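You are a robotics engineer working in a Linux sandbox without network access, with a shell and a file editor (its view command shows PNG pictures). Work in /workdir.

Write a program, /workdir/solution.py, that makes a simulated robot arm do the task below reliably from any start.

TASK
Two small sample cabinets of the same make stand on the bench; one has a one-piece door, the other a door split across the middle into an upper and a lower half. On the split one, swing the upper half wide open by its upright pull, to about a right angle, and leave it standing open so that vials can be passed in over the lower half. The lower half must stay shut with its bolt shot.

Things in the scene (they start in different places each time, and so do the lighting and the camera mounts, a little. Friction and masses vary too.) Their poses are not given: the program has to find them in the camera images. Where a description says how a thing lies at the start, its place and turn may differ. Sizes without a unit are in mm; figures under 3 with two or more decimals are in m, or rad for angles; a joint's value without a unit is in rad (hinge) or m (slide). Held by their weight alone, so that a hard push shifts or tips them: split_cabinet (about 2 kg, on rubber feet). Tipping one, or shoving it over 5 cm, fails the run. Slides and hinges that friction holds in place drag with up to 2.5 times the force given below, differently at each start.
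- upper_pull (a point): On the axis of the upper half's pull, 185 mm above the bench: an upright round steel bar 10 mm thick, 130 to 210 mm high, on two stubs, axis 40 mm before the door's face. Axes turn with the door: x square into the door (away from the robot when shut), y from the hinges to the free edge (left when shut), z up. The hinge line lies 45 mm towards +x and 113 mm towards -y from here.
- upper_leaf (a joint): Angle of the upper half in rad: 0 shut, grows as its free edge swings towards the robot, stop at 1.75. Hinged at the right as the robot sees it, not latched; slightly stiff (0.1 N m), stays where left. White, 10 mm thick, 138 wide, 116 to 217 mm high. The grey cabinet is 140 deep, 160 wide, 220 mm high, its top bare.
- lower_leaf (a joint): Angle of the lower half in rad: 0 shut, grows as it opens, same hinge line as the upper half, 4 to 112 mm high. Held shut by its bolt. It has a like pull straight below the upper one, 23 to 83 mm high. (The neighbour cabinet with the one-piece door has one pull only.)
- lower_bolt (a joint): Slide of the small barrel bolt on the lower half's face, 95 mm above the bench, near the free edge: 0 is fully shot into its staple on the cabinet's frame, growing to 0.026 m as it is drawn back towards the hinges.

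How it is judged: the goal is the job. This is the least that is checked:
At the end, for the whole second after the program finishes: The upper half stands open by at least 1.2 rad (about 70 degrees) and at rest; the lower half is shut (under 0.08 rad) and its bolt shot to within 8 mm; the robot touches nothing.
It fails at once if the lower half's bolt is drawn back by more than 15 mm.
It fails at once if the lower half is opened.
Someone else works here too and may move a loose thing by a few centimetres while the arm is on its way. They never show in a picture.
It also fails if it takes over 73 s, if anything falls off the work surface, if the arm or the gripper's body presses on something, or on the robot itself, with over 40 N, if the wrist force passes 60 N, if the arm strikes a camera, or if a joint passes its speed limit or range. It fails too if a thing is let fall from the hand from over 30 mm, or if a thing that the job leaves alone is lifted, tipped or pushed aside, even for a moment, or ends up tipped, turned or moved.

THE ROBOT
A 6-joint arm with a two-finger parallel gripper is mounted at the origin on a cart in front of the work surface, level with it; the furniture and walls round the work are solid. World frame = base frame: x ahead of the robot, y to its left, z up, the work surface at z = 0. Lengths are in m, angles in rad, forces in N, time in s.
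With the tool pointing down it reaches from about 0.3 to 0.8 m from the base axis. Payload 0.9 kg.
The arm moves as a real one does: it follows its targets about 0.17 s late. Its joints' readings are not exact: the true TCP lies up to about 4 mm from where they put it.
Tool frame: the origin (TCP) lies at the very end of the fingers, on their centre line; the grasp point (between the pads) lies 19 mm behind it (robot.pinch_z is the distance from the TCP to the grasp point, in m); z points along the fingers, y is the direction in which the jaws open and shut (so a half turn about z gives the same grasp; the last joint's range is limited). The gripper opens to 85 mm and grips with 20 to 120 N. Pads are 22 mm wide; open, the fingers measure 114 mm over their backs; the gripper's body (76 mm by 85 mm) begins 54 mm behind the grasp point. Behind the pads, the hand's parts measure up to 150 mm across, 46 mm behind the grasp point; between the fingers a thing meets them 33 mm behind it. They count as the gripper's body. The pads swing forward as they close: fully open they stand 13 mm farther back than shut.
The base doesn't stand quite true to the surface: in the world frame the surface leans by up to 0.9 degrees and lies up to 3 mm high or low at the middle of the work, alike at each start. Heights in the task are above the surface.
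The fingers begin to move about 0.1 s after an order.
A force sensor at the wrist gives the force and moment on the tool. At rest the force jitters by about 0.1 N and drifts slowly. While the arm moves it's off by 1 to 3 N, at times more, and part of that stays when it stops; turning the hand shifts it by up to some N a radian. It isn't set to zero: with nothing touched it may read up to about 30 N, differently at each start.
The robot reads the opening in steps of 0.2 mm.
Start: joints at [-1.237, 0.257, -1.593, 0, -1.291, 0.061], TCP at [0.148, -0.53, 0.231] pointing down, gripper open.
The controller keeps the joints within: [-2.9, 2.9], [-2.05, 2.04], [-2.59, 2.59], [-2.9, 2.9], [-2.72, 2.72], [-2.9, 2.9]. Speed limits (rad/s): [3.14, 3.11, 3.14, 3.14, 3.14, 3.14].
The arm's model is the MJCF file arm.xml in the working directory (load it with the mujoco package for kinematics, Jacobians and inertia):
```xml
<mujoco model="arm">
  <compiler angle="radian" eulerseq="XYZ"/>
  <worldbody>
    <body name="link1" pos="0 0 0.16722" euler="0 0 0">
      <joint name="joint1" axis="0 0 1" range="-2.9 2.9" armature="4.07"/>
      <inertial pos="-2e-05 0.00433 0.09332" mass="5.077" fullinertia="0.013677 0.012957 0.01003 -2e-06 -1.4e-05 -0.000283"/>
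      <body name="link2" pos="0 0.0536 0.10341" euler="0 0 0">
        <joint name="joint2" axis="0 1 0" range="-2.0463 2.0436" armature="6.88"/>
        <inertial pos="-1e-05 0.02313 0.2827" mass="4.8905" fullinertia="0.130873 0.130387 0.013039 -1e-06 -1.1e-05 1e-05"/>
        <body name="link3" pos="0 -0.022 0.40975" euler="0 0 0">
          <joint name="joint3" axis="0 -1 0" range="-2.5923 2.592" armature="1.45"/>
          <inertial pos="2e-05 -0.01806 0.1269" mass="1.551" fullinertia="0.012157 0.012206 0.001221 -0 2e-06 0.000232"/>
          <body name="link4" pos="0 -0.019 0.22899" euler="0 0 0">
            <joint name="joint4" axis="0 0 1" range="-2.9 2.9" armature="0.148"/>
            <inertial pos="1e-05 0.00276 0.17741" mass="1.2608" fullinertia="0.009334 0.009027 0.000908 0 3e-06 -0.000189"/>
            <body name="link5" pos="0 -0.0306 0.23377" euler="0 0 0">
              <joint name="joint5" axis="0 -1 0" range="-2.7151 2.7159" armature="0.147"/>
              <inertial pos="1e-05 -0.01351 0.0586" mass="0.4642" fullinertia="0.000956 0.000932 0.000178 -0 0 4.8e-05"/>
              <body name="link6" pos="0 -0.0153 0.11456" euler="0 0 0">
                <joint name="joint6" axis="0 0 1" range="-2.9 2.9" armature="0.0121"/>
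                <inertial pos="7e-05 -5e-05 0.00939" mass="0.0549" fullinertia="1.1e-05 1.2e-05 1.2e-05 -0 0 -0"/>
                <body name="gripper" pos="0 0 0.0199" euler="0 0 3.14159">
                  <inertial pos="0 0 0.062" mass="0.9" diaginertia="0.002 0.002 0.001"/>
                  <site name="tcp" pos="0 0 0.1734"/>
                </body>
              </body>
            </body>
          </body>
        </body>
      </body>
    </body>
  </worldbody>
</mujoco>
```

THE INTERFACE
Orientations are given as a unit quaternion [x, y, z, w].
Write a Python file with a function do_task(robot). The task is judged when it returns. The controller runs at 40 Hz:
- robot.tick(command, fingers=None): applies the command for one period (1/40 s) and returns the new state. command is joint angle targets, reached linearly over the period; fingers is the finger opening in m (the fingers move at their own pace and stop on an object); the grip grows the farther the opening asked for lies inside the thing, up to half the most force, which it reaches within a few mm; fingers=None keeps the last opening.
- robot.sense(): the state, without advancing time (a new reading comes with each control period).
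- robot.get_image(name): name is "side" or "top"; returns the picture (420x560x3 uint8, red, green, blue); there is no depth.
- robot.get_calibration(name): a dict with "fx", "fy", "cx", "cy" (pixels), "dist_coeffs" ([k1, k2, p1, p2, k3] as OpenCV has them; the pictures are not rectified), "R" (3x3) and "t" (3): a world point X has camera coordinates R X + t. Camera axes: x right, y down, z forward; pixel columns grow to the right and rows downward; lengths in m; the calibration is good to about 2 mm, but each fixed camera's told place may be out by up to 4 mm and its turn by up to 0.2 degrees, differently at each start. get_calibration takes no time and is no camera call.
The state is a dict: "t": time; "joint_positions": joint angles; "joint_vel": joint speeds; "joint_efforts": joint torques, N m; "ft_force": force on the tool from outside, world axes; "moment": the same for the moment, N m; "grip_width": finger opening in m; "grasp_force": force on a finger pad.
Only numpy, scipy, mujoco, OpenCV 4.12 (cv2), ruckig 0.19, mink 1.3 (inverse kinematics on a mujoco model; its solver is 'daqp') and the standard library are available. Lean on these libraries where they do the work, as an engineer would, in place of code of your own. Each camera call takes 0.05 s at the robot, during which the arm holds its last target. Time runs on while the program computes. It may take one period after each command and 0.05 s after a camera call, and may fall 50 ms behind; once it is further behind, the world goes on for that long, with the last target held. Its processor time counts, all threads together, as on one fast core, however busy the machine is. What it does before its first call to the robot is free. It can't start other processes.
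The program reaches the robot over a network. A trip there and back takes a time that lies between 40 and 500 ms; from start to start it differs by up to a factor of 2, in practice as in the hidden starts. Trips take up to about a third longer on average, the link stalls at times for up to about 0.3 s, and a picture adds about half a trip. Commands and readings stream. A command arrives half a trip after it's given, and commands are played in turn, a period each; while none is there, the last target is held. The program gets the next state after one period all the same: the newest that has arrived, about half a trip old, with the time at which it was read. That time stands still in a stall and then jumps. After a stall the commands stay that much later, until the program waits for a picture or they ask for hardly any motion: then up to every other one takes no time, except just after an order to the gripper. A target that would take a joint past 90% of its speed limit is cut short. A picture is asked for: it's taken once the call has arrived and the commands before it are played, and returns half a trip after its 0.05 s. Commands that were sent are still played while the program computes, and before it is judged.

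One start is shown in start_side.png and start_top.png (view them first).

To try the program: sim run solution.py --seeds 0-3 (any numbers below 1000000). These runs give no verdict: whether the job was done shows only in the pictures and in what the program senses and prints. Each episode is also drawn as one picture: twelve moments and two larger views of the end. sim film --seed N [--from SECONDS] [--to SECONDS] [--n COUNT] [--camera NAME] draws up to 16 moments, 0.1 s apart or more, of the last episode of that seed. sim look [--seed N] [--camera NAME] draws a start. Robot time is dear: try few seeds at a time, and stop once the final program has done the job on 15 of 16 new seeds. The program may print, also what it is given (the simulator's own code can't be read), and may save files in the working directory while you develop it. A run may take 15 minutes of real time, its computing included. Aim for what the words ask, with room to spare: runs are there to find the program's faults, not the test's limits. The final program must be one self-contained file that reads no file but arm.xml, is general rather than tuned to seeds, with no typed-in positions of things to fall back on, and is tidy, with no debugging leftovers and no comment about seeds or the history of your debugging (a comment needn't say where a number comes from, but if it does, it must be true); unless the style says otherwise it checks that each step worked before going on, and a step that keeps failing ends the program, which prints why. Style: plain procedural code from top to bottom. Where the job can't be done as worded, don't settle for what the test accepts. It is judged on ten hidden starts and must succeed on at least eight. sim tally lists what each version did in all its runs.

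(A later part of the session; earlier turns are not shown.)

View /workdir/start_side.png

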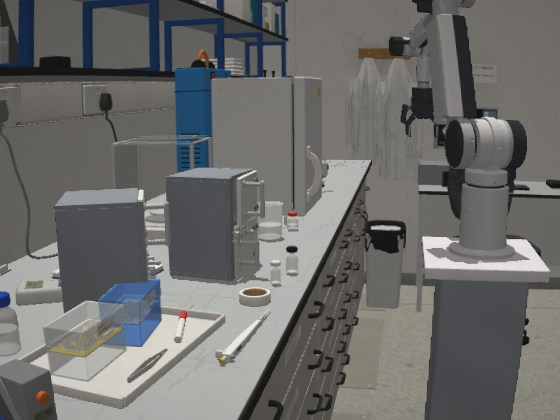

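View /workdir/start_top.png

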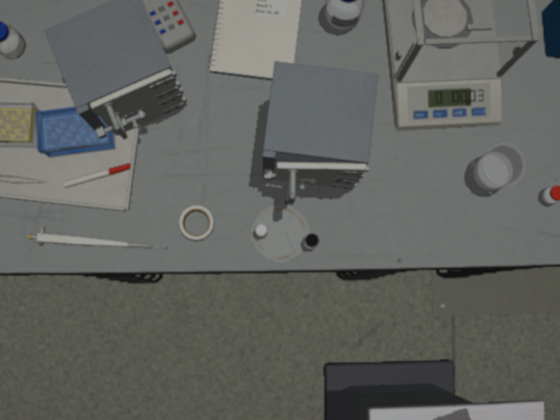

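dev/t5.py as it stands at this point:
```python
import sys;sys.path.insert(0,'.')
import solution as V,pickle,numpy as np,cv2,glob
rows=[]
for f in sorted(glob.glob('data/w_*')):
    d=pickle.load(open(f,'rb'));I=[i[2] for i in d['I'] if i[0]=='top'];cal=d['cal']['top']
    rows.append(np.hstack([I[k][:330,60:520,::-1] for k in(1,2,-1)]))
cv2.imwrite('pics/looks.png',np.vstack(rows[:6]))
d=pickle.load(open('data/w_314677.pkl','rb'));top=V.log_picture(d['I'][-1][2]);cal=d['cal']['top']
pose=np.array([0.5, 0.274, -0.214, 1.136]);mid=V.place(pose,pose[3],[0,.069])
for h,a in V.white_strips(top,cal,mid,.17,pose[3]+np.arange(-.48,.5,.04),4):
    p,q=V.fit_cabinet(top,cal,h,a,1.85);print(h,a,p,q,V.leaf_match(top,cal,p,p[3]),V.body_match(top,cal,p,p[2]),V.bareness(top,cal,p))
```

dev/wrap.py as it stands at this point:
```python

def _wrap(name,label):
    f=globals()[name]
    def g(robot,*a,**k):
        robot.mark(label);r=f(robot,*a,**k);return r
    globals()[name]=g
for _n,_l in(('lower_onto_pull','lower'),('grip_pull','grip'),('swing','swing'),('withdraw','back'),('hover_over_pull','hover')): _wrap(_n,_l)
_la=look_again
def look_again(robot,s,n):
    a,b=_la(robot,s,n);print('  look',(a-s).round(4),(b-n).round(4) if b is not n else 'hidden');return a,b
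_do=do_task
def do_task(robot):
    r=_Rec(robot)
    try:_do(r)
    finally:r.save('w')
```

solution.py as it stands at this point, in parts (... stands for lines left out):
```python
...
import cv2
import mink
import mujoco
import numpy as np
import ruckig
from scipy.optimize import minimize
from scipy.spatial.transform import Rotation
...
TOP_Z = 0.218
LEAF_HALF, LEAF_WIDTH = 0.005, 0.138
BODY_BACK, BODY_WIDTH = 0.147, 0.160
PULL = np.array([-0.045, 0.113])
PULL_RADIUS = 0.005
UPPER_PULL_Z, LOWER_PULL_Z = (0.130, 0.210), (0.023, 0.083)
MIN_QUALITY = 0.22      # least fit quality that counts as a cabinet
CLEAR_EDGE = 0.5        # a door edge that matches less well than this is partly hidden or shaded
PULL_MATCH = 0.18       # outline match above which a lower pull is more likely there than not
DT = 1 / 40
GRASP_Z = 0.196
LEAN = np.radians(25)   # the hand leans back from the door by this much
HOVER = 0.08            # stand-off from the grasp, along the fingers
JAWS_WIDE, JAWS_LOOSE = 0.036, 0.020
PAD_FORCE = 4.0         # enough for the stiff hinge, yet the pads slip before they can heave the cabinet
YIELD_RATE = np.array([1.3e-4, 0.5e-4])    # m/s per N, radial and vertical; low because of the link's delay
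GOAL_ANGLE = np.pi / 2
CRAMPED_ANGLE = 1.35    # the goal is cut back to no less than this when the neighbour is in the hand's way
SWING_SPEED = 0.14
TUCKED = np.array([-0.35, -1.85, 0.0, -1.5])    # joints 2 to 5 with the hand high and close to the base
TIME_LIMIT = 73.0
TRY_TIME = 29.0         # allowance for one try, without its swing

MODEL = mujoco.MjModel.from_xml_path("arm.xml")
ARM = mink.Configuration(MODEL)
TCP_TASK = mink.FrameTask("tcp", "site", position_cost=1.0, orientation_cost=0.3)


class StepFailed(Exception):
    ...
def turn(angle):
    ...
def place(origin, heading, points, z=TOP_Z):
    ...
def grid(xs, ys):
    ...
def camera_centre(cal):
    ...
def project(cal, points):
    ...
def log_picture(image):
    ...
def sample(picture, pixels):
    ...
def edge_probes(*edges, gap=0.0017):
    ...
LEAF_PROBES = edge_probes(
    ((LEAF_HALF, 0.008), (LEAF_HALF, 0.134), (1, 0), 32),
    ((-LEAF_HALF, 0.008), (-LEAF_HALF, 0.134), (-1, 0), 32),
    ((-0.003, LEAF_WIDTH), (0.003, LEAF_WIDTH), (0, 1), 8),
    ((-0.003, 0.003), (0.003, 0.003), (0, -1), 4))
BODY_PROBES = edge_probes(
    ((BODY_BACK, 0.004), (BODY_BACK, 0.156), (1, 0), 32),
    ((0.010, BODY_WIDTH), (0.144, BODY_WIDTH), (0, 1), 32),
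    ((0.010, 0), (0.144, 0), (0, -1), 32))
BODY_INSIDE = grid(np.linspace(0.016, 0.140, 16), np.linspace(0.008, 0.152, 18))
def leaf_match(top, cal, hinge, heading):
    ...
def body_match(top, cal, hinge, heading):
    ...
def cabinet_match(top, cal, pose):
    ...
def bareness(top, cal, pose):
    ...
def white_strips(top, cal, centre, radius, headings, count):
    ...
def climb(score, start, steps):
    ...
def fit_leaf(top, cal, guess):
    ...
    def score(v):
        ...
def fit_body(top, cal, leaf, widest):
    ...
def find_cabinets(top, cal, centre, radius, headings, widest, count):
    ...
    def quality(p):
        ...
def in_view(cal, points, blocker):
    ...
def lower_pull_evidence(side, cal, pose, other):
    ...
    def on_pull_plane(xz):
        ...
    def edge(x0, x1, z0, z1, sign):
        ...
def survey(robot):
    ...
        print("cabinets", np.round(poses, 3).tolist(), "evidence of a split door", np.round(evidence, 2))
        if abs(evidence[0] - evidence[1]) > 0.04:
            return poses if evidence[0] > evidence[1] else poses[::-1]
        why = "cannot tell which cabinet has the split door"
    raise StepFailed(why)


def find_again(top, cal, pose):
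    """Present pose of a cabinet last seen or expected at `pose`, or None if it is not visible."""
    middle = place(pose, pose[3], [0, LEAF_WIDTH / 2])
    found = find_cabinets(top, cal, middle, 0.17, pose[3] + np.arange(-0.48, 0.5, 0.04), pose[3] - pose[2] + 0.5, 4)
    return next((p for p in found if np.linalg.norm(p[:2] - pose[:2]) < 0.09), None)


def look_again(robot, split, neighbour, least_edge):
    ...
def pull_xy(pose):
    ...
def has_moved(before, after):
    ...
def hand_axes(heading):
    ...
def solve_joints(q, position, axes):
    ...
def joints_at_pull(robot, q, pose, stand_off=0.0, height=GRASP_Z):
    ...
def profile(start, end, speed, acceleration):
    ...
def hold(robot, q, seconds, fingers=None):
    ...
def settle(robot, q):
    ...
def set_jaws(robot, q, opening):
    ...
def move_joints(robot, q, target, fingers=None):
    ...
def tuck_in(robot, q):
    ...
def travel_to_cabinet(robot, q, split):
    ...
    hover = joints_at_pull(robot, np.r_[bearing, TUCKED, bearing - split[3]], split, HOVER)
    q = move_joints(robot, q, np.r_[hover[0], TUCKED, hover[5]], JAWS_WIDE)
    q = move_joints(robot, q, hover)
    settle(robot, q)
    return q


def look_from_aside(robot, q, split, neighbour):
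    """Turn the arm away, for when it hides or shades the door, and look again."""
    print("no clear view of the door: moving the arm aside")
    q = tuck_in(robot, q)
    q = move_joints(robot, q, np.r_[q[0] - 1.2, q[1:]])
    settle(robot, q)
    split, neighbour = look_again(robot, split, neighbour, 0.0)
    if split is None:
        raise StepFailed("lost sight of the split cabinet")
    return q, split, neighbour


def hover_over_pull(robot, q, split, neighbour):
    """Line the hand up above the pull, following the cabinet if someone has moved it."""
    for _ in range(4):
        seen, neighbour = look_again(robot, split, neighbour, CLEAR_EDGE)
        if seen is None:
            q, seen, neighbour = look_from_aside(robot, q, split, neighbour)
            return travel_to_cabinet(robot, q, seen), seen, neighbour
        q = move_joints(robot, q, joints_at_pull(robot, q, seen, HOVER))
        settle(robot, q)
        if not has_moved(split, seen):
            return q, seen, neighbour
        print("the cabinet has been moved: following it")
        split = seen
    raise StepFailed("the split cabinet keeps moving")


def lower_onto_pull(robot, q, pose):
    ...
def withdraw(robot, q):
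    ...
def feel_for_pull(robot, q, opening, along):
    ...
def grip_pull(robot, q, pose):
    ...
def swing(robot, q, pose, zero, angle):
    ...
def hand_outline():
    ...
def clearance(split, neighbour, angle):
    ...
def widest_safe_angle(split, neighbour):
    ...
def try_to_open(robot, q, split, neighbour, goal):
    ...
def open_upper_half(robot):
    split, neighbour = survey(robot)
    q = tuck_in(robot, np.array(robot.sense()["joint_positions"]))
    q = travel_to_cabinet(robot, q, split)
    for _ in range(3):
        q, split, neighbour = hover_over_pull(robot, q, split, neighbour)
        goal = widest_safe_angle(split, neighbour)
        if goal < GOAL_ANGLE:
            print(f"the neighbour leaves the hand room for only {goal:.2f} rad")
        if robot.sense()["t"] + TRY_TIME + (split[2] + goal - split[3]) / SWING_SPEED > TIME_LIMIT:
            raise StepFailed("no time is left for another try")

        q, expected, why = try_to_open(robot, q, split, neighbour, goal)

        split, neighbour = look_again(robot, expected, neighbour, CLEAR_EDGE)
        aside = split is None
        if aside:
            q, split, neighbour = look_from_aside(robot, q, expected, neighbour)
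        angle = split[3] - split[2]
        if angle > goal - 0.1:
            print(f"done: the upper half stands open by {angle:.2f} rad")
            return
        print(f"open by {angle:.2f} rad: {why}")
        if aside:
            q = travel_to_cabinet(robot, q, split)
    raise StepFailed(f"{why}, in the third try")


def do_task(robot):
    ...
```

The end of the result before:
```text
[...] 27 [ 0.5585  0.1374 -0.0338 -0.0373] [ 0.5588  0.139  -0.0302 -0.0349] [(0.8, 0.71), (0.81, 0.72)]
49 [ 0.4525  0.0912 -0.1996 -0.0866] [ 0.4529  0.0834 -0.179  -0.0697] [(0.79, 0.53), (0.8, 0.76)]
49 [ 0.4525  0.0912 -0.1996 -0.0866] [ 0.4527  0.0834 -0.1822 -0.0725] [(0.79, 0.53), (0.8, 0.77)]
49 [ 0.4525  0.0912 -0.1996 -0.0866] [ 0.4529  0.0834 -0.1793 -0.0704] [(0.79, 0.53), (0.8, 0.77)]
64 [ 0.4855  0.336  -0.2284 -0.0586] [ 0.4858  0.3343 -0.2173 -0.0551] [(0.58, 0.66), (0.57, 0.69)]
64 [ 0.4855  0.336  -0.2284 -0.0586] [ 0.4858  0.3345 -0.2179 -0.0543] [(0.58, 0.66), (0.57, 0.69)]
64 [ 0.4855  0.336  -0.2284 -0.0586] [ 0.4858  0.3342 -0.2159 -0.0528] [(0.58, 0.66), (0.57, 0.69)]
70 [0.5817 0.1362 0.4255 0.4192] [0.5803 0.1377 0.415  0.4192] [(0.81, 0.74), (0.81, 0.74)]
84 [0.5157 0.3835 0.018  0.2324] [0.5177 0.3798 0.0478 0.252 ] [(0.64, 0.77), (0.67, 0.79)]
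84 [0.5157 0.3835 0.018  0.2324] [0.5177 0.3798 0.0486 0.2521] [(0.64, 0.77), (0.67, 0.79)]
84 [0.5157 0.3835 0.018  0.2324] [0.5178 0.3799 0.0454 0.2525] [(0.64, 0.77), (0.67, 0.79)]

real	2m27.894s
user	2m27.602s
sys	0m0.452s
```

```bash
cd /workdir; python - <<'E'
s=open('solution.py').read()
s=s.replace('''            print(f"done: the upper half stands open by {angle:.2f} rad")
''','''            shift = 1000 * np.linalg.norm(split[:2] - expected[:2])
            print(f"done: the upper half stands open by {angle:.2f} rad; the cabinet shifted by {shift:.1f} mm")
''')
open('solution.py','w').write(s)
w=open('dev/wrap.py').read()
w=w.replace("def look_again(robot,s,n):\n    a,b=_la(robot,s,n);print('  look',(a-s).round(4)","def look_again(robot,s,n,e):\n    a,b=_la(robot,s,n,e);print('  look',a if a is None else (a-s).round(4)")
open('dev/wrap.py','w').write(w)
E
cat solution.py dev/rec.py dev/wrap.py > dev/exp2.py
cat dev/exp2.py - > dev/expA.py <<'E'
_sv=survey
def survey(r):
    a,b=_sv(r);return a+[.03,-.025,.15,.15],b
E
cat dev/exp2.py - > dev/expB.py <<'E'
_sw=swing;_n=[0]
def swing(r,q,p,z,a):
    _n[0]+=1;return _sw(r,q,p,z,a if _n[0]>1 else 0.7)
E
cat dev/exp2.py - > dev/expC.py <<'E'
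_l2=look_again;_n=[0]
def look_again(r,s,n,e):
    _n[0]+=1;a,b=_l2(r,s,n,e);return (None if _n[0]<4 and e>0 else a),b
E
sim run dev/exp2.py --seeds 20; sim run dev/expA.py --seeds 23;sim run dev/expB.py --seeds 24;sim run dev/expC.py --seeds 25
```

```text
seed 20: ran (43.53 s, 1.41 s of it while the program computed)
  peaks (forces smoothed over 0.04 s; joint_speed as a share of its limit): {'wrist_N': 8.18, 'joint_speed': 0.41}
  printed:
    cabinets [[0.5, 0.274, -0.213, -0.111], [0.429, 0.071, -0.022, -0.03]] evidence of a split door [ 0.39 -0.13]
    hover 7.0
      look [ 0.      0.0001 -0.0003  0.0002] [0.0001 0.0002 0.0002 0.001 ]
    the neighbour leaves the hand room for only 1.35 rad
    lower 8.1
      look [-0.      0.      0.0003 -0.0012] [-0.      0.0001 -0.0005  0.    ]
    grip 12.6
    pull felt 5.8 mm to the side
    pull felt 1.1 mm to the side
    pull felt 0.0 mm to the side
    swing 24.2
    back 34.8
      look None [-0.      0.     -0.0001  0.0003]
    no clear view of the door: moving the arm aside
      look None [-0.0003  0.0003 -0.0034 -0.0042]
    stopped: lost sight of the split cabinet
    saved w_314677
seed 20 drawn, picture: /workdir/pics/film_24_20.png
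1 run
seed 23: ran (42.0 s, 0.76 s of it while the program computed)
  peaks (forces smoothed over 0.04 s; joint_speed as a share of its limit): {'wrist_N': 8.99, 'joint_speed': 0.41}
  printed:
    cabinets [[0.62, 0.501, -0.159, -0.164], [0.476, 0.25, 0.054, 0.159]] evidence of a split door [-0.14  0.49]
    hover 6.3
      look [-0.0301  0.0253 -0.1521 -0.15  ] [-0.     -0.      0.0006 -0.    ]
    the cabinet has been moved: following it
      look [-0.0001 -0.      0.0003 -0.0005] [-0.     -0.     -0.0011 -0.0006]
    lower 9.3
      look [-0.     -0.      0.0003 -0.0002] [-0.      0.0001 -0.0008  0.0002]
    grip 13.6
    pull felt 2.2 mm to the side
    pull felt 0.5 mm to the side
    pull felt 0.1 mm to the side
    swing 26.2
    back 38.2
      look [ 0.001  -0.0003  0.0032 -0.0054] [ 0.      0.0002 -0.0005  0.0005]
    done: the upper half stands open by 1.56 rad; the cabinet shifted by 1.0 mm
    saved w_291718
seed 23 drawn, picture: /workdir/pics/film_25_23.png
1 run
seed 24: ran (62.83 s, 2.06 s of it while the program computed)
  peaks (forces smoothed over 0.04 s; joint_speed as a share of its limit): {'wrist_N': 9.08, 'joint_speed': 0.41}
  printed:
    cabinets [[0.562, 0.395, 0.436, 0.631], [0.529, 0.152, -0.159, -0.163]] evidence of a split door [ 0.39 -0.12]
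    hover 6.9
      look [0.0001 0.     0.0002 0.0012] [-0.      0.     -0.0001 -0.0008]
    the neighbour leaves the hand room for only 1.45 rad
    lower 8.5
      look [-0.0001 -0.0001  0.0003 -0.0017] [-0.      0.0001 -0.0002 -0.0001]
    grip 12.9
    pull felt -5.3 mm to the side
    pull felt -1.0 mm to the side
    pull felt -0.1 mm to the side
    swing 24.7
    back 29.9
      look [ 0.0013 -0.0002  0.0087 -0.0056] [0.0001 0.     0.0002 0.0012]
    open by 0.69 rad: the upper half did not come all the way
    hover 32.5
      look [-0.0001 -0.0002  0.0006 -0.0024] [-0.0001  0.     -0.0004 -0.0008]
    the neighbour leaves the hand room for only 1.41 rad
    lower 34.9
      look [ 0.0001  0.0001 -0.      0.0015] [ 0.     -0.0001  0.0003 -0.    ]
    grip 39.5
    pull felt -3.8 mm to the side
    pull felt -0.6 mm to the side
    pull felt -0.2 mm to the side
    swing 51.8
    back 58.6
      look [ 0.0007 -0.0003 -0.0027 -0.0227] hidden
    done: the upper half stands open by 1.39 rad; the cabinet shifted by 0.7 mm
    saved w_342683
seed 24 drawn, picture: /workdir/pics/film_26_24.png
1 run
seed 25: ran (51.47 s, 1.82 s of it while the program computed)
  peaks (forces smoothed over 0.04 s; joint_speed as a share of its limit): {'wrist_N': 8.14, 'joint_speed': 0.41}
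  printed:
    cabinets [[0.449, 0.155, -0.329, -0.288], [0.532, 0.345, 0.301, 0.295]] evidence of a split door [ 0.26 -0.08]
    hover 7.2
      look [-0.0001 -0.0001 -0.0005 -0.0011] [ 0.      0.0001 -0.0016  0.0005]
    no clear view of the door: moving the arm aside
      look [-0.      0.0001 -0.0014 -0.001 ] [-0.      0.      0.0003 -0.0004]
    lower 16.6
      look [-0.0002 -0.     -0.0007 -0.0018] [-0.     -0.0001  0.0017  0.    ]
    grip 21.3
    pull felt 1.9 mm to the side
    pull felt 0.5 mm to the side
    pull felt 0.0 mm to the side
    swing 34.4
    back 47.1
      look [ 0.0006 -0.      0.0034 -0.0264] [-0.0001 -0.0001  0.0019 -0.0008]
    done: the upper half stands open by 1.54 rad; the cabinet shifted by 0.6 mm
    saved w_300604
seed 25 drawn, picture: /workdir/pics/film_27_25.png
1 run
```

```bash
cd /workdir; cat > dev/t5.py <<'E'
import sys;sys.path.insert(0,'.')
import solution as V,pickle,numpy as np,cv2,glob
d=pickle.load(open('data/w_314677.pkl','rb'));top=V.log_picture(d['I'][-1][2]);cal=d['cal']['top']
cv2.imwrite('pics/looks.png',cv2.resize(d['I'][-1][2][...,::-1],None,fx=2.5,fy=2.5,interpolation=cv2.INTER_CUBIC))
pose=np.array([0.5, 0.274, -0.214, 1.136]);mid=V.place(pose,pose[3],[0,.069])
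for g in V.white_strips(top,cal,mid,.17,pose[3]+np.arange(-.48,.5,.04),4):
    p=V.fit_body(top,cal,V.fit_leaf(top,cal,g),1.85);print(g,p,V.leaf_match(top,cal,p,p[3]),V.body_match(top,cal,p,p[2]),V.bareness(top,cal,p))
E
python dev/t5.py
```

View /workdir/pics/looks.png

```text
[0.50611222 0.27152578 1.176     ] [ 0.50147133  0.27204403 -0.19503006  1.12859912] 0.28097367 0.72453564 1.0
```

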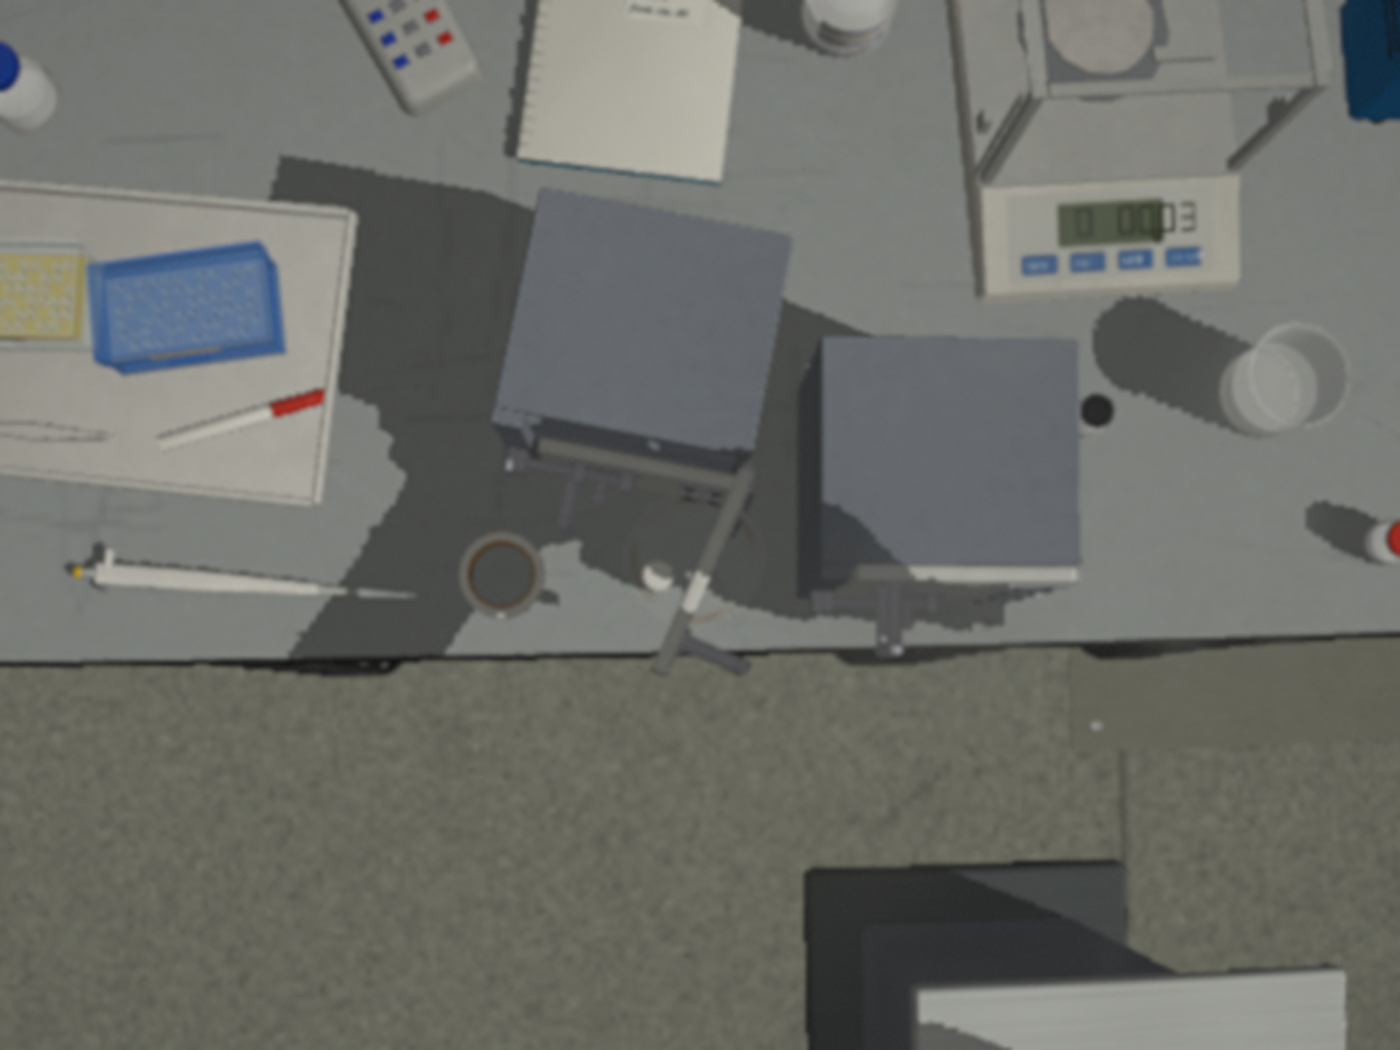

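```bash
cd /workdir; python - <<'E'
s=open('solution.py').read()
a=s.index("def survey(");b=s.index("def find_again")
s=s[:a]+'''def identify_cabinets(robot):
    """Poses of the split cabinet and of its neighbour, or None if the pictures leave a doubt."""
    top_cal, side_cal = robot.get_calibration("top"), robot.get_calibration("side")
    top, side = log_picture(robot.get_image("top")), log_picture(robot.get_image("side"))
    eye, axis = camera_centre(top_cal), np.asarray(top_cal["R"])[2]
    middle = eye + axis * (TOP_Z - eye[2]) / axis[2]
    poses = find_cabinets(top, top_cal, middle, 0.42, np.arange(-0.9, 1.3, 0.04), 0.7, 6)[:2]
    if len(poses) < 2:
        print(f"found {len(poses)} of the two cabinets")
        return None
    # Only the split door can stand ajar: the one-piece door is bolted.
    evidence = [lower_pull_evidence(side, side_cal, pose, other) + 3 * np.clip(pose[3] - pose[2] - 0.01, 0, 0.1)
                for pose, other in (poses, poses[::-1])]
    print("cabinets", np.round(poses, 3).tolist(), "evidence of a split door", np.round(evidence, 2))
    if abs(evidence[0] - evidence[1]) < 0.04:
        return None
    return poses if evidence[0] > evidence[1] else poses[::-1]


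'''+s[b:]
a=s.index("def look_from_aside");b=s.index("def hover_over_pull")
s=s[:a]+'''def stand_aside(robot, q, bearing):
    """Turn the arm away from the bench, for when it hides or shades a door."""
    print("no clear view: moving the arm aside")
    q = tuck_in(robot, q)
    q = move_joints(robot, q, np.r_[bearing, q[1:]])
    settle(robot, q)
    return q


def survey(robot, q):
    """Returns the joints and the poses of the split cabinet and of its neighbour."""
    poses = identify_cabinets(robot)
    for bearing in ASIDE_BEARINGS:
        if poses is None:
            q = stand_aside(robot, q, bearing)
            poses = identify_cabinets(robot)
    if poses is None:
        raise StepFailed("cannot find both cabinets and tell which has the split door")
    return q, *poses


def look_from_aside(robot, q, split, neighbour):
    """Look again with the arm to the right, then if need be to the left and content with a fainter edge."""
    for bearing, least_edge in zip(ASIDE_BEARINGS, (CLEAR_EDGE, 0.0)):
        if robot.sense()["t"] > TIME_LIMIT - 8:
            raise StepFailed("no clear view of the door, and no time left to move the arm aside")
        q = stand_aside(robot, q, bearing)
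        seen, neighbour = look_again(robot, split, neighbour, least_edge)
        if seen is not None:
            return q, seen, neighbour
    raise StepFailed("lost sight of the split cabinet")


'''+s[b:]
s=s.replace('''    split, neighbour = survey(robot)
    q = tuck_in(robot, np.array(robot.sense()["joint_positions"]))
''','''    q, split, neighbour = survey(robot, np.array(robot.sense()["joint_positions"]))
    q = tuck_in(robot, q)
''')
s=s.replace("TIME_LIMIT = 73.0\n","ASIDE_BEARINGS = (-1.2, 1.8)    # first joint, to the right and to the left of the work\nTIME_LIMIT = 73.0\n").replace("TRY_TIME = 29.0","TRY_TIME = 27.0")
open('solution.py','w').write(s)
E
cat solution.py; sim run solution.py --seeds 20
```

```text
"""Swing open the upper half of the split cabinet's door by its pull.

Both cabinets are located in the top picture by the white top edge of the door
and the outline of the body. The split one is the one that stands ajar or shows
a lower pull in the side picture. The hand takes the pull from above, leaning
back so that the top camera still sees the door, centres on it by touch, and
carries it round the hinge line in a light grip, yielding to radial and
vertical force.
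"""
import cv2
import mink
import mujoco
import numpy as np
import ruckig
from scipy.optimize import minimize
from scipy.spatial.transform import Rotation

# Cabinet geometry, in frames with their origin on the hinge line: x into the
# door, y towards the free edge. A cabinet's pose is the array
# [hinge x, hinge y, heading of the body, heading of the (upper) door].
TOP_Z = 0.218
LEAF_HALF, LEAF_WIDTH = 0.005, 0.138
BODY_BACK, BODY_WIDTH = 0.147, 0.160
PULL = np.array([-0.045, 0.113])
PULL_RADIUS = 0.005
UPPER_PULL_Z, LOWER_PULL_Z = (0.130, 0.210), (0.023, 0.083)

MIN_QUALITY = 0.22      # least fit quality that counts as a cabinet
CLEAR_EDGE = 0.5        # a door edge that matches less well than this is partly hidden or shaded
PULL_MATCH = 0.18       # outline match above which a lower pull is more likely there than not

DT = 1 / 40
GRASP_Z = 0.196
LEAN = np.radians(25)   # the hand leans back from the door by this much
HOVER = 0.08            # stand-off from the grasp, along the fingers
JAWS_WIDE, JAWS_LOOSE = 0.036, 0.020
PAD_FORCE = 4.0         # enough for the stiff hinge, yet the pads slip before they can heave the cabinet
YIELD_RATE = np.array([1.3e-4, 0.5e-4])    # m/s per N, radial and vertical; low because of the link's delay
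GOAL_ANGLE = np.pi / 2
CRAMPED_ANGLE = 1.35    # the goal is cut back to no less than this when the neighbour is in the hand's way
SWING_SPEED = 0.14
TUCKED = np.array([-0.35, -1.85, 0.0, -1.5])    # joints 2 to 5 with the hand high and close to the base
ASIDE_BEARINGS = (-1.2, 1.8)    # first joint, to the right and to the left of the work
TIME_LIMIT = 73.0
TRY_TIME = 27.0         # allowance for one try, without its swing

MODEL = mujoco.MjModel.from_xml_path("arm.xml")
ARM = mink.Configuration(MODEL)
TCP_TASK = mink.FrameTask("tcp", "site", position_cost=1.0, orientation_cost=0.3)


class StepFailed(Exception):
    pass


# ---------------------------------------------------------------- geometry

def turn(angle):
    c, s = np.cos(angle), np.sin(angle)
    return np.array([[c, -s], [s, c]])


def place(origin, heading, points, z=TOP_Z):
    """World positions of points (..., 2) given in a turned frame, at height z."""
    xy = np.asarray(points) @ turn(heading).T + origin[:2]
    return np.concatenate([xy, np.broadcast_to(z, xy.shape[:-1])[..., None]], -1)


def grid(xs, ys):
    return np.stack(np.meshgrid(xs, ys, indexing="ij"), -1)


def camera_centre(cal):
    return -np.asarray(cal["R"]).T @ cal["t"]


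def project(cal, points):
    k1, k2, p1, p2, k3 = cal["dist_coeffs"]
    p = points @ np.asarray(cal["R"]).T + cal["t"]
    x, y = p[..., 0] / p[..., 2], p[..., 1] / p[..., 2]
    r2 = x * x + y * y
    gain = 1 + r2 * (k1 + r2 * (k2 + r2 * k3))
    u = x * gain + 2 * p1 * x * y + p2 * (r2 + 2 * x * x)
    v = y * gain + 2 * p2 * x * y + p1 * (r2 + 2 * y * y)
    return np.stack([cal["fx"] * u + cal["cx"], cal["fy"] * v + cal["cy"]], -1)


# ------------------------------------------------------------------ vision

def log_picture(image):
    """Log of the picture, so that differences are contrasts whatever the light."""
    return np.log(image.astype(np.float32) + 8)


def sample(picture, pixels):
    return cv2.remap(picture, pixels.astype(np.float32), None, cv2.INTER_LINEAR,
                     borderMode=cv2.BORDER_REPLICATE)


def edge_probes(*edges, gap=0.0017):
    """Pairs of points just inside and outside edges (start, end, outward normal, count)."""
    pairs = [np.linspace(a, b, n) + gap * np.array([-1, 1])[:, None, None] * normal
             for a, b, normal, n in edges]
    return np.concatenate(pairs, 1)


LEAF_PROBES = edge_probes(
    ((LEAF_HALF, 0.008), (LEAF_HALF, 0.134), (1, 0), 32),
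    ((-LEAF_HALF, 0.008), (-LEAF_HALF, 0.134), (-1, 0), 32),
    ((-0.003, LEAF_WIDTH), (0.003, LEAF_WIDTH), (0, 1), 8),
    ((-0.003, 0.003), (0.003, 0.003), (0, -1), 4))
BODY_PROBES = edge_probes(
    ((BODY_BACK, 0.004), (BODY_BACK, 0.156), (1, 0), 32),
    ((0.010, BODY_WIDTH), (0.144, BODY_WIDTH), (0, 1), 32),
    ((0.010, 0), (0.144, 0), (0, -1), 32))
BODY_INSIDE = grid(np.linspace(0.016, 0.140, 16), np.linspace(0.008, 0.152, 18))


def leaf_match(top, cal, hinge, heading):
    """How well (up to 1) a door's white top edge fits the top picture."""
    inside, outside = sample(top, project(cal, place(hinge, heading, LEAF_PROBES))).mean(-1)
    return np.tanh((inside - outside) / 0.4).mean()


def body_match(top, cal, hinge, heading):
    """How well (up to 1) the outline of a cabinet's top fits the top picture."""
    inside, outside = sample(top, project(cal, place(hinge, heading, BODY_PROBES)))
    step = np.linalg.norm(inside - outside, axis=-1)
    return (step / (step + 0.1)).mean()


def cabinet_match(top, cal, pose):
    return 2 * leaf_match(top, cal, pose, pose[3]) + body_match(top, cal, pose, pose[2])


def bareness(top, cal, pose):
    """Share of a cabinet's top that is free of edges."""
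    patch = sample(top, project(cal, place(pose, pose[2], BODY_INSIDE)))
    return np.mean([(np.abs(np.diff(patch, axis=k)).max(-1) < 0.04).mean() for k in (0, 1)])


def white_strips(top, cal, centre, radius, headings, count):
    """The best [hinge x, hinge y, heading] guesses for door edges round a point."""
    cell = 0.0025
    axis = np.arange(-radius, radius, cell)
    plan = sample(top.mean(-1), project(cal, place(centre, 0, grid(axis, axis))))
    middle = (len(axis) - 1) / 2
    best, best_heading = np.full(plan.shape, -1, np.float32), np.zeros(plan.shape)
    for heading in headings:
        warp = cv2.getRotationMatrix2D((middle, middle), -np.degrees(heading), 1)
        band = cv2.blur(cv2.warpAffine(plan, warp, plan.shape, borderMode=cv2.BORDER_REPLICATE), (3, 3))
        ridge = band - np.maximum(np.roll(band, 4, 0), np.roll(band, -4, 0))
        score = cv2.blur(np.tanh(ridge / 0.3), (round(LEAF_WIDTH / cell), 1))
        score = cv2.warpAffine(score, warp, plan.shape, flags=cv2.INTER_LINEAR | cv2.WARP_INVERSE_MAP)
        best_heading[score > best] = heading
        best = np.maximum(best, score)
    guesses = []
    for _ in range(count):
        i, j = np.unravel_index(best.argmax(), best.shape)
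        if best[i, j] < 0.2:
            break
        heading = best_heading[i, j]
        guesses.append(np.r_[centre[:2] + axis[[i, j]] - turn(heading) @ [0, LEAF_WIDTH / 2], heading])
        ends = np.array([i, j]) + np.outer([-0.1, 0.1], turn(heading)[:, 1]) / cell
        cv2.line(best, *ends[:, ::-1].astype(int).tolist(), -1, 9)
    return guesses


def climb(score, start, steps):
    """Local maximum of a score near a start."""
    simplex = start + np.vstack([np.zeros(len(steps)), np.diag(steps)])
    return minimize(lambda v: -score(v), start, method="Nelder-Mead",
                    options=dict(initial_simplex=simplex, xatol=1e-4, fatol=1e-3, maxfev=200)).x


def fit_leaf(top, cal, guess):
    """[hinge x, hinge y, heading] of a door edge: first laid on the strip, then slid to its end."""
    def score(v):
        return leaf_match(top, cal, v, v[2])

    steps = [0.002, 0.002, 0.02]
    guess = climb(score, guess, steps)
    along = np.r_[turn(guess[2])[:, 1], 0]
    return climb(score, max((guess + s * along for s in np.arange(-0.03, 0.031, 0.002)), key=score), steps)


def fit_body(top, cal, leaf, widest):
    """Pose of the cabinet behind a door edge, which is open by at most `widest`."""
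    yaw = max(leaf[2] - np.arange(-0.02, widest, 0.012), key=lambda a: body_match(top, cal, leaf, a))
    return climb(lambda v: cabinet_match(top, cal, v), np.r_[leaf[:2], yaw, leaf[2]], [0.001, 0.001, 0.01, 0.01])


def find_cabinets(top, cal, centre, radius, headings, widest, count):
    """Poses of the cabinets round a point, the clearest first."""
    def quality(p):
        return leaf_match(top, cal, p, p[3]) * body_match(top, cal, p, p[2]) * bareness(top, cal, p) ** 2

    poses = []
    for guess in white_strips(top, cal, centre, radius, headings, count):
        leaf = fit_leaf(top, cal, guess)
        pose = fit_body(top, cal, leaf, widest)
        if quality(pose) < MIN_QUALITY / 2:
            continue
        # Bright fittings can seem to lengthen the edge, so the body's outline helps to place its end.
        along = np.r_[turn(leaf[2])[:, 1], 0]
        others = [fit_body(top, cal, leaf + s * along, widest) for s in (-0.012, -0.006, 0.006)]
        pose = max([pose] + others, key=lambda p: cabinet_match(top, cal, p))
        if quality(pose) > MIN_QUALITY and all(np.linalg.norm(pose[:2] - p[:2]) > 0.1 for p in poses):
            poses.append(pose)
    return sorted(poses, key=quality, reverse=True)


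def in_view(cal, points, blocker):
    """Share of the points that the cabinet `blocker` does not hide from a camera."""
    rays = np.linspace(points, camera_centre(cal), 150)
    local = (rays[..., :2] - blocker[:2]) @ turn(blocker[2])
    hit = ((local > [-LEAF_HALF, 0]) & (local < [BODY_BACK, BODY_WIDTH])).all(-1) & (rays[..., 2] < TOP_Z)
    return 1 - hit.any(0).mean()


def lower_pull_evidence(side, cal, pose, other):
    """Positive if the side picture shows a lower pull on a cabinet, negative if
    it shows none, and near zero if the other cabinet hides the place."""
    def on_pull_plane(xz):
        return place(pose, pose[2], np.stack([xz[..., 0], np.full(xz.shape[:-1], PULL[1])], -1), xz[..., 1])

    low, high = LOWER_PULL_Z
    xs, zs = np.arange(-0.066, 0.006, 0.001), np.arange(low - 0.016, high + 0.016, 0.001)
    patch = cv2.GaussianBlur(sample(side, project(cal, on_pull_plane(grid(xs, zs)))), (0, 0), 1.0)
    across_bar, across_stub = (np.linalg.norm(g, axis=-1) for g in np.gradient(patch, axis=(0, 1)))
    upright = (across_bar - across_stub) / (across_bar + across_stub + 0.02)

    def edge(x0, x1, z0, z1, sign):
        """Mean alignment along one edge of the pull, for each trial shift of the whole pull."""
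        i0, i1 = np.searchsorted(xs, [x0 - 0.0085, x1 + 0.0085])
        j0, j1 = np.searchsorted(zs, [z0 - 0.0085, z1 + 0.0085])
        box = np.ones((i1 - i0 - 16, j1 - j0 - 16), np.float32)
        return sign * cv2.matchTemplate(upright[i0:i1, j0:j1], box, cv2.TM_CCORR) / box.size

    bar = sum(edge(x - 0.001, x + 0.001, low + 0.012, high - 0.012, 1)
              for x in (PULL[0] - PULL_RADIUS, PULL[0] + PULL_RADIUS)) / 2
    stubs = [sum(edge(-0.038, -0.014, z - 0.001, z + 0.001, -1) for z in (mid - 0.004, mid + 0.004)) / 2
             for mid in (low + 0.006, high - 0.006)]
    parts = np.array([bar] + stubs)
    match = ((parts.mean(0) + parts.min(0)) / 2).max()
    return (match - PULL_MATCH) * in_view(cal, on_pull_plane(grid([-0.045, -0.03, -0.015], [low, high])), other)


def identify_cabinets(robot):
    """Poses of the split cabinet and of its neighbour, or None if the pictures leave a doubt."""
    top_cal, side_cal = robot.get_calibration("top"), robot.get_calibration("side")
    top, side = log_picture(robot.get_image("top")), log_picture(robot.get_image("side"))
    eye, axis = camera_centre(top_cal), np.asarray(top_cal["R"])[2]
    middle = eye + axis * (TOP_Z - eye[2]) / axis[2]
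    poses = find_cabinets(top, top_cal, middle, 0.42, np.arange(-0.9, 1.3, 0.04), 0.7, 6)[:2]
    if len(poses) < 2:
        print(f"found {len(poses)} of the two cabinets")
        return None
    # Only the split door can stand ajar: the one-piece door is bolted.
    evidence = [lower_pull_evidence(side, side_cal, pose, other) + 3 * np.clip(pose[3] - pose[2] - 0.01, 0, 0.1)
                for pose, other in (poses, poses[::-1])]
    print("cabinets", np.round(poses, 3).tolist(), "evidence of a split door", np.round(evidence, 2))
    if abs(evidence[0] - evidence[1]) < 0.04:
        return None
    return poses if evidence[0] > evidence[1] else poses[::-1]


def find_again(top, cal, pose):
    """Present pose of a cabinet last seen or expected at `pose`, or None if it is not visible."""
    middle = place(pose, pose[3], [0, LEAF_WIDTH / 2])
    found = find_cabinets(top, cal, middle, 0.17, pose[3] + np.arange(-0.48, 0.5, 0.04), pose[3] - pose[2] + 0.5, 4)
    return next((p for p in found if np.linalg.norm(p[:2] - pose[:2]) < 0.09), None)


def look_again(robot, split, neighbour, least_edge):
    """Fresh poses of both cabinets. The split one's is None unless its door edge
    matches better than `least_edge`; the neighbour keeps its pose if it is hidden."""
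    cal, top = robot.get_calibration("top"), log_picture(robot.get_image("top"))
    new_split, new_neighbour = find_again(top, cal, split), find_again(top, cal, neighbour)
    if new_split is not None and leaf_match(top, cal, new_split, new_split[3]) < least_edge:
        new_split = None
    return new_split, neighbour if new_neighbour is None else new_neighbour


# ------------------------------------------------------------------ motion

def pull_xy(pose):
    return pose[:2] + turn(pose[3]) @ PULL


def has_moved(before, after):
    return np.linalg.norm(pull_xy(after) - pull_xy(before)) > 0.003


def hand_axes(heading):
    """Tool axes for a door heading: fingers down and towards the door, jaws along it."""
    return Rotation.from_euler("yz", [-LEAN, heading]).as_matrix() @ np.diag([1, -1, -1])


def solve_joints(q, position, axes):
    ARM.update(q)
    TCP_TASK.set_target(mink.SE3.from_rotation_and_translation(mink.SO3.from_matrix(axes), position))
    for _ in range(40):
        ARM.integrate_inplace(mink.solve_ik(ARM, [TCP_TASK], 1.0, "daqp", damping=1e-5), 1.0)
        if np.linalg.norm(TCP_TASK.compute_error(ARM)) < 2e-5:
            return ARM.q.copy()
    raise StepFailed(f"the arm cannot reach {position.round(3)}")


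def joints_at_pull(robot, q, pose, stand_off=0.0, height=GRASP_Z):
    """Joints that put the grasp point on the pull, or `stand_off` short of it."""
    axes = hand_axes(pose[3])
    return solve_joints(q, np.r_[pull_xy(pose), height] + axes[:, 2] * (robot.pinch_z - stand_off), axes)


def profile(start, end, speed, acceleration):
    """A smooth rest-to-rest motion, sampled at the control rate."""
    start, end = np.atleast_1d(start, end)
    n = len(start)
    goal, path = ruckig.InputParameter(n), ruckig.Trajectory(n)
    goal.current_position, goal.target_position = start.tolist(), end.tolist()
    goal.max_velocity, goal.max_acceleration, goal.max_jerk = [speed] * n, [acceleration] * n, [6 * acceleration] * n
    goal.synchronization = ruckig.Synchronization.Phase
    ruckig.Ruckig(n).calculate(goal, path)
    return np.array([path.at_time(min(t, path.duration))[0] for t in np.arange(DT, path.duration + 2 * DT, DT)])


def hold(robot, q, seconds, fingers=None):
    """Hold a target; returns the mean wrist force."""
    return np.mean([robot.tick(q, fingers)["ft_force"] for _ in range(round(seconds / DT))], 0)


def settle(robot, q):
    """Hold a target until the readings show the arm at rest on it."""
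    for _ in range(round(3 / DT)):
        state = robot.tick(q)
        if np.abs(state["joint_positions"] - q).max() < 0.002 and np.abs(state["joint_vel"]).max() < 0.012:
            return
    raise StepFailed("the arm does not settle on its target")


def set_jaws(robot, q, opening):
    for _ in range(round(3 / DT)):
        if abs(robot.tick(q, opening)["grip_width"] - opening) < 0.002:
            return
    raise StepFailed("the jaws do not open as ordered")


def move_joints(robot, q, target, fingers=None):
    for point in profile(q, target, 1.3, 2.5):
        robot.tick(point, fingers)
    return target


def tuck_in(robot, q):
    """Raise the hand and draw it in, so that the base can turn clear of everything on the bench."""
    return move_joints(robot, q, np.r_[q[0], TUCKED, q[5]])


def travel_to_cabinet(robot, q, split):
    """From the tucked posture, turn to the cabinet and reach out above the pull."""
    x, y = pull_xy(split)
    bearing = np.arctan2(y, x)
    hover = joints_at_pull(robot, np.r_[bearing, TUCKED, bearing - split[3]], split, HOVER)
    q = move_joints(robot, q, np.r_[hover[0], TUCKED, hover[5]], JAWS_WIDE)
    q = move_joints(robot, q, hover)
    settle(robot, q)
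    return q


def stand_aside(robot, q, bearing):
    """Turn the arm away from the bench, for when it hides or shades a door."""
    print("no clear view: moving the arm aside")
    q = tuck_in(robot, q)
    q = move_joints(robot, q, np.r_[bearing, q[1:]])
    settle(robot, q)
    return q


def survey(robot, q):
    """Returns the joints and the poses of the split cabinet and of its neighbour."""
    poses = identify_cabinets(robot)
    for bearing in ASIDE_BEARINGS:
        if poses is None:
            q = stand_aside(robot, q, bearing)
            poses = identify_cabinets(robot)
    if poses is None:
        raise StepFailed("cannot find both cabinets and tell which has the split door")
    return q, *poses


def look_from_aside(robot, q, split, neighbour):
    """Look again with the arm to the right, then if need be to the left and content with a fainter edge."""
    for bearing, least_edge in zip(ASIDE_BEARINGS, (CLEAR_EDGE, 0.0)):
        if robot.sense()["t"] > TIME_LIMIT - 8:
            raise StepFailed("no clear view of the door, and no time left to move the arm aside")
        q = stand_aside(robot, q, bearing)
        seen, neighbour = look_again(robot, split, neighbour, least_edge)
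        if seen is not None:
            return q, seen, neighbour
    raise StepFailed("lost sight of the split cabinet")


def hover_over_pull(robot, q, split, neighbour):
    """Line the hand up above the pull, following the cabinet if someone has moved it."""
    for _ in range(4):
        seen, neighbour = look_again(robot, split, neighbour, CLEAR_EDGE)
        if seen is None:
            q, seen, neighbour = look_from_aside(robot, q, split, neighbour)
            return travel_to_cabinet(robot, q, seen), seen, neighbour
        q = move_joints(robot, q, joints_at_pull(robot, q, seen, HOVER))
        settle(robot, q)
        if not has_moved(split, seen):
            return q, seen, neighbour
        print("the cabinet has been moved: following it")
        split = seen
    raise StepFailed("the split cabinet keeps moving")


def lower_onto_pull(robot, q, pose):
    """Slide the open jaws down round the pull. Returns the joints and whether the way was clear."""
    zero = hold(robot, q, 0.2)
    for s, in profile(HOVER, 0.0, 0.03, 0.2):
        q = joints_at_pull(robot, q, pose, s)
        if np.linalg.norm(robot.tick(q)["ft_force"] - zero) > 6:
            return q, False
    settle(robot, q)
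    return q, True


def withdraw(robot, q):
    """Draw the hand straight back along its fingers to the hover height."""
    ARM.update(q)
    tcp = ARM.get_transform_frame_to_world("tcp", "site")
    start, axes = tcp.translation(), tcp.rotation().as_matrix()
    distance = HOVER - robot.pinch_z + (start[2] - GRASP_Z) / axes[2, 2]
    for s, in profile(0.0, distance, 0.1, 0.4):
        q = solve_joints(q, start - s * axes[:, 2], axes)
        robot.tick(q)
    settle(robot, q)
    return q


def feel_for_pull(robot, q, opening, along):
    """Close slowly until a pad touches the pull. Returns how far the pull lies
    from the middle of the jaws (None if they meet nothing) and the opening at the touch."""
    zero = hold(robot, q, 0.25)
    pushes = [0.0]
    while opening > PULL_RADIUS:
        opening -= (0.008 if opening > 0.022 else 0.003) * DT
        state = robot.tick(q, max(opening, 2 * PULL_RADIUS - 0.0002))
        pushes.append((state["ft_force"] - zero) @ along)
        push = np.mean(pushes[-2:])
        if abs(push) > 0.7 or state["grasp_force"] > 1.5:
            return np.sign(push) * max(state["grip_width"] / 2 - PULL_RADIUS, 0), state["grip_width"]
    return None, opening


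def grip_pull(robot, q, pose):
    """Centre the jaws on the pull by touch and grip it lightly. Returns the joints, the pose
    corrected by the touch (None if there is no grip) and the force reading with nothing touched."""
    zero = hold(robot, q, 0.25)
    along = np.r_[turn(pose[3])[:, 1], 0]
    opening = JAWS_WIDE
    for _ in range(3):
        offset, opening = feel_for_pull(robot, q, opening, along)
        if offset is None:
            return q, None, zero
        print(f"pull felt {1000 * offset:.1f} mm to the side")
        if abs(offset) < 0.0004:
            break
        # Stop a little short: the touch itself has nudged hand and pull towards each other.
        pose = pose + np.r_[0.8 * offset * along[:2], 0, 0]
        opening = 2 * PULL_RADIUS + 0.002 + abs(offset)
        q = move_joints(robot, q, joints_at_pull(robot, q, pose), opening + 0.001)
        hold(robot, q, 0.9, opening)
        settle(robot, q)
    opening = 2 * PULL_RADIUS - 0.0002
    for _ in range(4):
        hold(robot, q, 1.0, opening)
        force = robot.sense()["grasp_force"]
        if 0.8 * PAD_FORCE < force < 1.5 * PAD_FORCE:
            return q, pose, zero
        opening -= np.clip((PAD_FORCE - force) / 18000, -0.0005, 0.0005)    # about 18 N per mm ordered
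    return q, None, zero


def swing(robot, q, pose, zero, angle):
    """Carry the pull round the hinge line to `angle`. The hand yields slowly to radial and vertical
    force, which corrects the assumed hinge line. Stops early on a jam or a lost grip."""
    pose, height = pose.copy(), GRASP_Z
    force, pad = np.zeros(3), PAD_FORCE
    for heading, in profile(pose[3], pose[2] + angle, SWING_SPEED, 0.3):
        pose[3] = heading
        q = joints_at_pull(robot, q, pose, height=height)
        state = robot.tick(q)
        force += 0.25 * (state["ft_force"] - zero - force)
        pad += 0.1 * (state["grasp_force"] - pad)
        if np.linalg.norm(force) > 18 or pad < 0.5:
            print(f"swing stopped: wrist force {np.linalg.norm(force):.1f} N, pad force {pad:.1f} N")
            break
        radial = turn(pose[3]) @ PULL / np.linalg.norm(PULL)
        load = np.array([force[:2] @ radial, force[2]])
        give = YIELD_RATE * np.clip(load - np.clip(load, -1.0, 1.0), -8, 8) * DT
        pose[:2] += give[0] * radial
        height += give[1]
    hold(robot, q, 0.4)
    return q, pose[3]


def hand_outline():
    """Points on the hand's sides, jaws loose, in tool axes about the grasp point."""
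    behind = np.linspace(-0.019, 0.054, 12)
    half_x = np.interp(behind, [0.019, 0.030], [0.011, 0.020])
    half_y = np.interp(behind, [0.019, 0.046], [JAWS_LOOSE / 2 + 0.015, 0.075])
    return np.vstack([np.c_[a * half_x, b * half_y, -behind] for a in (-1, 0, 1) for b in np.linspace(-1, 1, 11)])


def clearance(split, neighbour, angle):
    """Gap between the hand and the neighbour when the door is held open by `angle`."""
    pose = np.r_[split[:3], split[2] + angle]
    hand = np.r_[pull_xy(pose), GRASP_Z] + hand_outline() @ hand_axes(pose[3]).T
    local = np.c_[(hand[:, :2] - neighbour[:2]) @ turn(neighbour[2]), hand[:, 2]]
    body = [-LEAF_HALF, 0, 0], [BODY_BACK, BODY_WIDTH, TOP_Z + 0.002]
    pull = [PULL[0] - PULL_RADIUS, PULL[1] - PULL_RADIUS, 0], [0, PULL[1] + PULL_RADIUS, UPPER_PULL_Z[1]]
    return min(np.linalg.norm(local - np.clip(local, *box), axis=1).min() for box in (body, pull))


def widest_safe_angle(split, neighbour):
    angles = np.linspace(GOAL_ANGLE, CRAMPED_ANGLE, 12)
    return next((a for a in angles if clearance(split, neighbour, a) > 0.008), CRAMPED_ANGLE)


# -------------------------------------------------------------------- task

def try_to_open(robot, q, split, neighbour, goal):
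    """One try, from the hover pose and back to it.
    Returns the joints, the pose the cabinet should now have, and what to report if it is not open."""
    set_jaws(robot, q, JAWS_WIDE)
    q, clear = lower_onto_pull(robot, q, split)
    if not clear:
        return withdraw(robot, q), split, "the fingers met something on the way down"

    seen, _ = look_again(robot, split, neighbour, CLEAR_EDGE)
    if seen is not None and has_moved(split, seen):
        return withdraw(robot, q), seen, "the cabinet was moved during the approach"

    q, held, zero = grip_pull(robot, q, split)
    if held is None:
        set_jaws(robot, q, JAWS_WIDE)
        return withdraw(robot, q), split, "no grip on the pull"

    q, heading = swing(robot, q, held, zero, goal)
    set_jaws(robot, q, JAWS_LOOSE)
    return withdraw(robot, q), np.r_[split[:3], heading], "the upper half did not come all the way"


def open_upper_half(robot):
    q, split, neighbour = survey(robot, np.array(robot.sense()["joint_positions"]))
    q = tuck_in(robot, q)
    q = travel_to_cabinet(robot, q, split)
    for _ in range(3):
        q, split, neighbour = hover_over_pull(robot, q, split, neighbour)
        goal = widest_safe_angle(split, neighbour)
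        if goal < GOAL_ANGLE:
            print(f"the neighbour leaves the hand room for only {goal:.2f} rad")
        if robot.sense()["t"] + TRY_TIME + (split[2] + goal - split[3]) / SWING_SPEED > TIME_LIMIT:
            raise StepFailed("no time is left for another try")

        q, expected, why = try_to_open(robot, q, split, neighbour, goal)

        split, neighbour = look_again(robot, expected, neighbour, CLEAR_EDGE)
        aside = split is None
        if aside:
            q, split, neighbour = look_from_aside(robot, q, expected, neighbour)
        angle = split[3] - split[2]
        if angle > goal - 0.1:
            shift = 1000 * np.linalg.norm(split[:2] - expected[:2])
            print(f"done: the upper half stands open by {angle:.2f} rad; the cabinet shifted by {shift:.1f} mm")
            return
        print(f"open by {angle:.2f} rad: {why}")
        if aside:
            q = travel_to_cabinet(robot, q, split)
    raise StepFailed(f"{why}, in the third try")


def do_task(robot):
    try:
        open_upper_half(robot)
    except StepFailed as failure:
        print("stopped:", failure)
seed 20: ran (43.84 s, 1.13 s of it while the program computed)
  peaks (forces smoothed over 0.04 s; joint_speed as a share of its limit): {'wrist_N': 9.88, 'joint_speed': 0.41}
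  printed:
    cabinets [[0.5, 0.274, -0.213, -0.111], [0.429, 0.071, -0.022, -0.03]] evidence of a split door [ 0.39 -0.13]
    the neighbour leaves the hand room for only 1.35 rad
    pull felt 5.7 mm to the side
    pull felt 1.1 mm to the side
    pull felt 0.1 mm to the side
    no clear view: moving the arm aside
    done: the upper half stands open by 1.34 rad; the cabinet shifted by 1.8 mm
seed 20 drawn, picture: /workdir/pics/film_28_20.png
1 run
```

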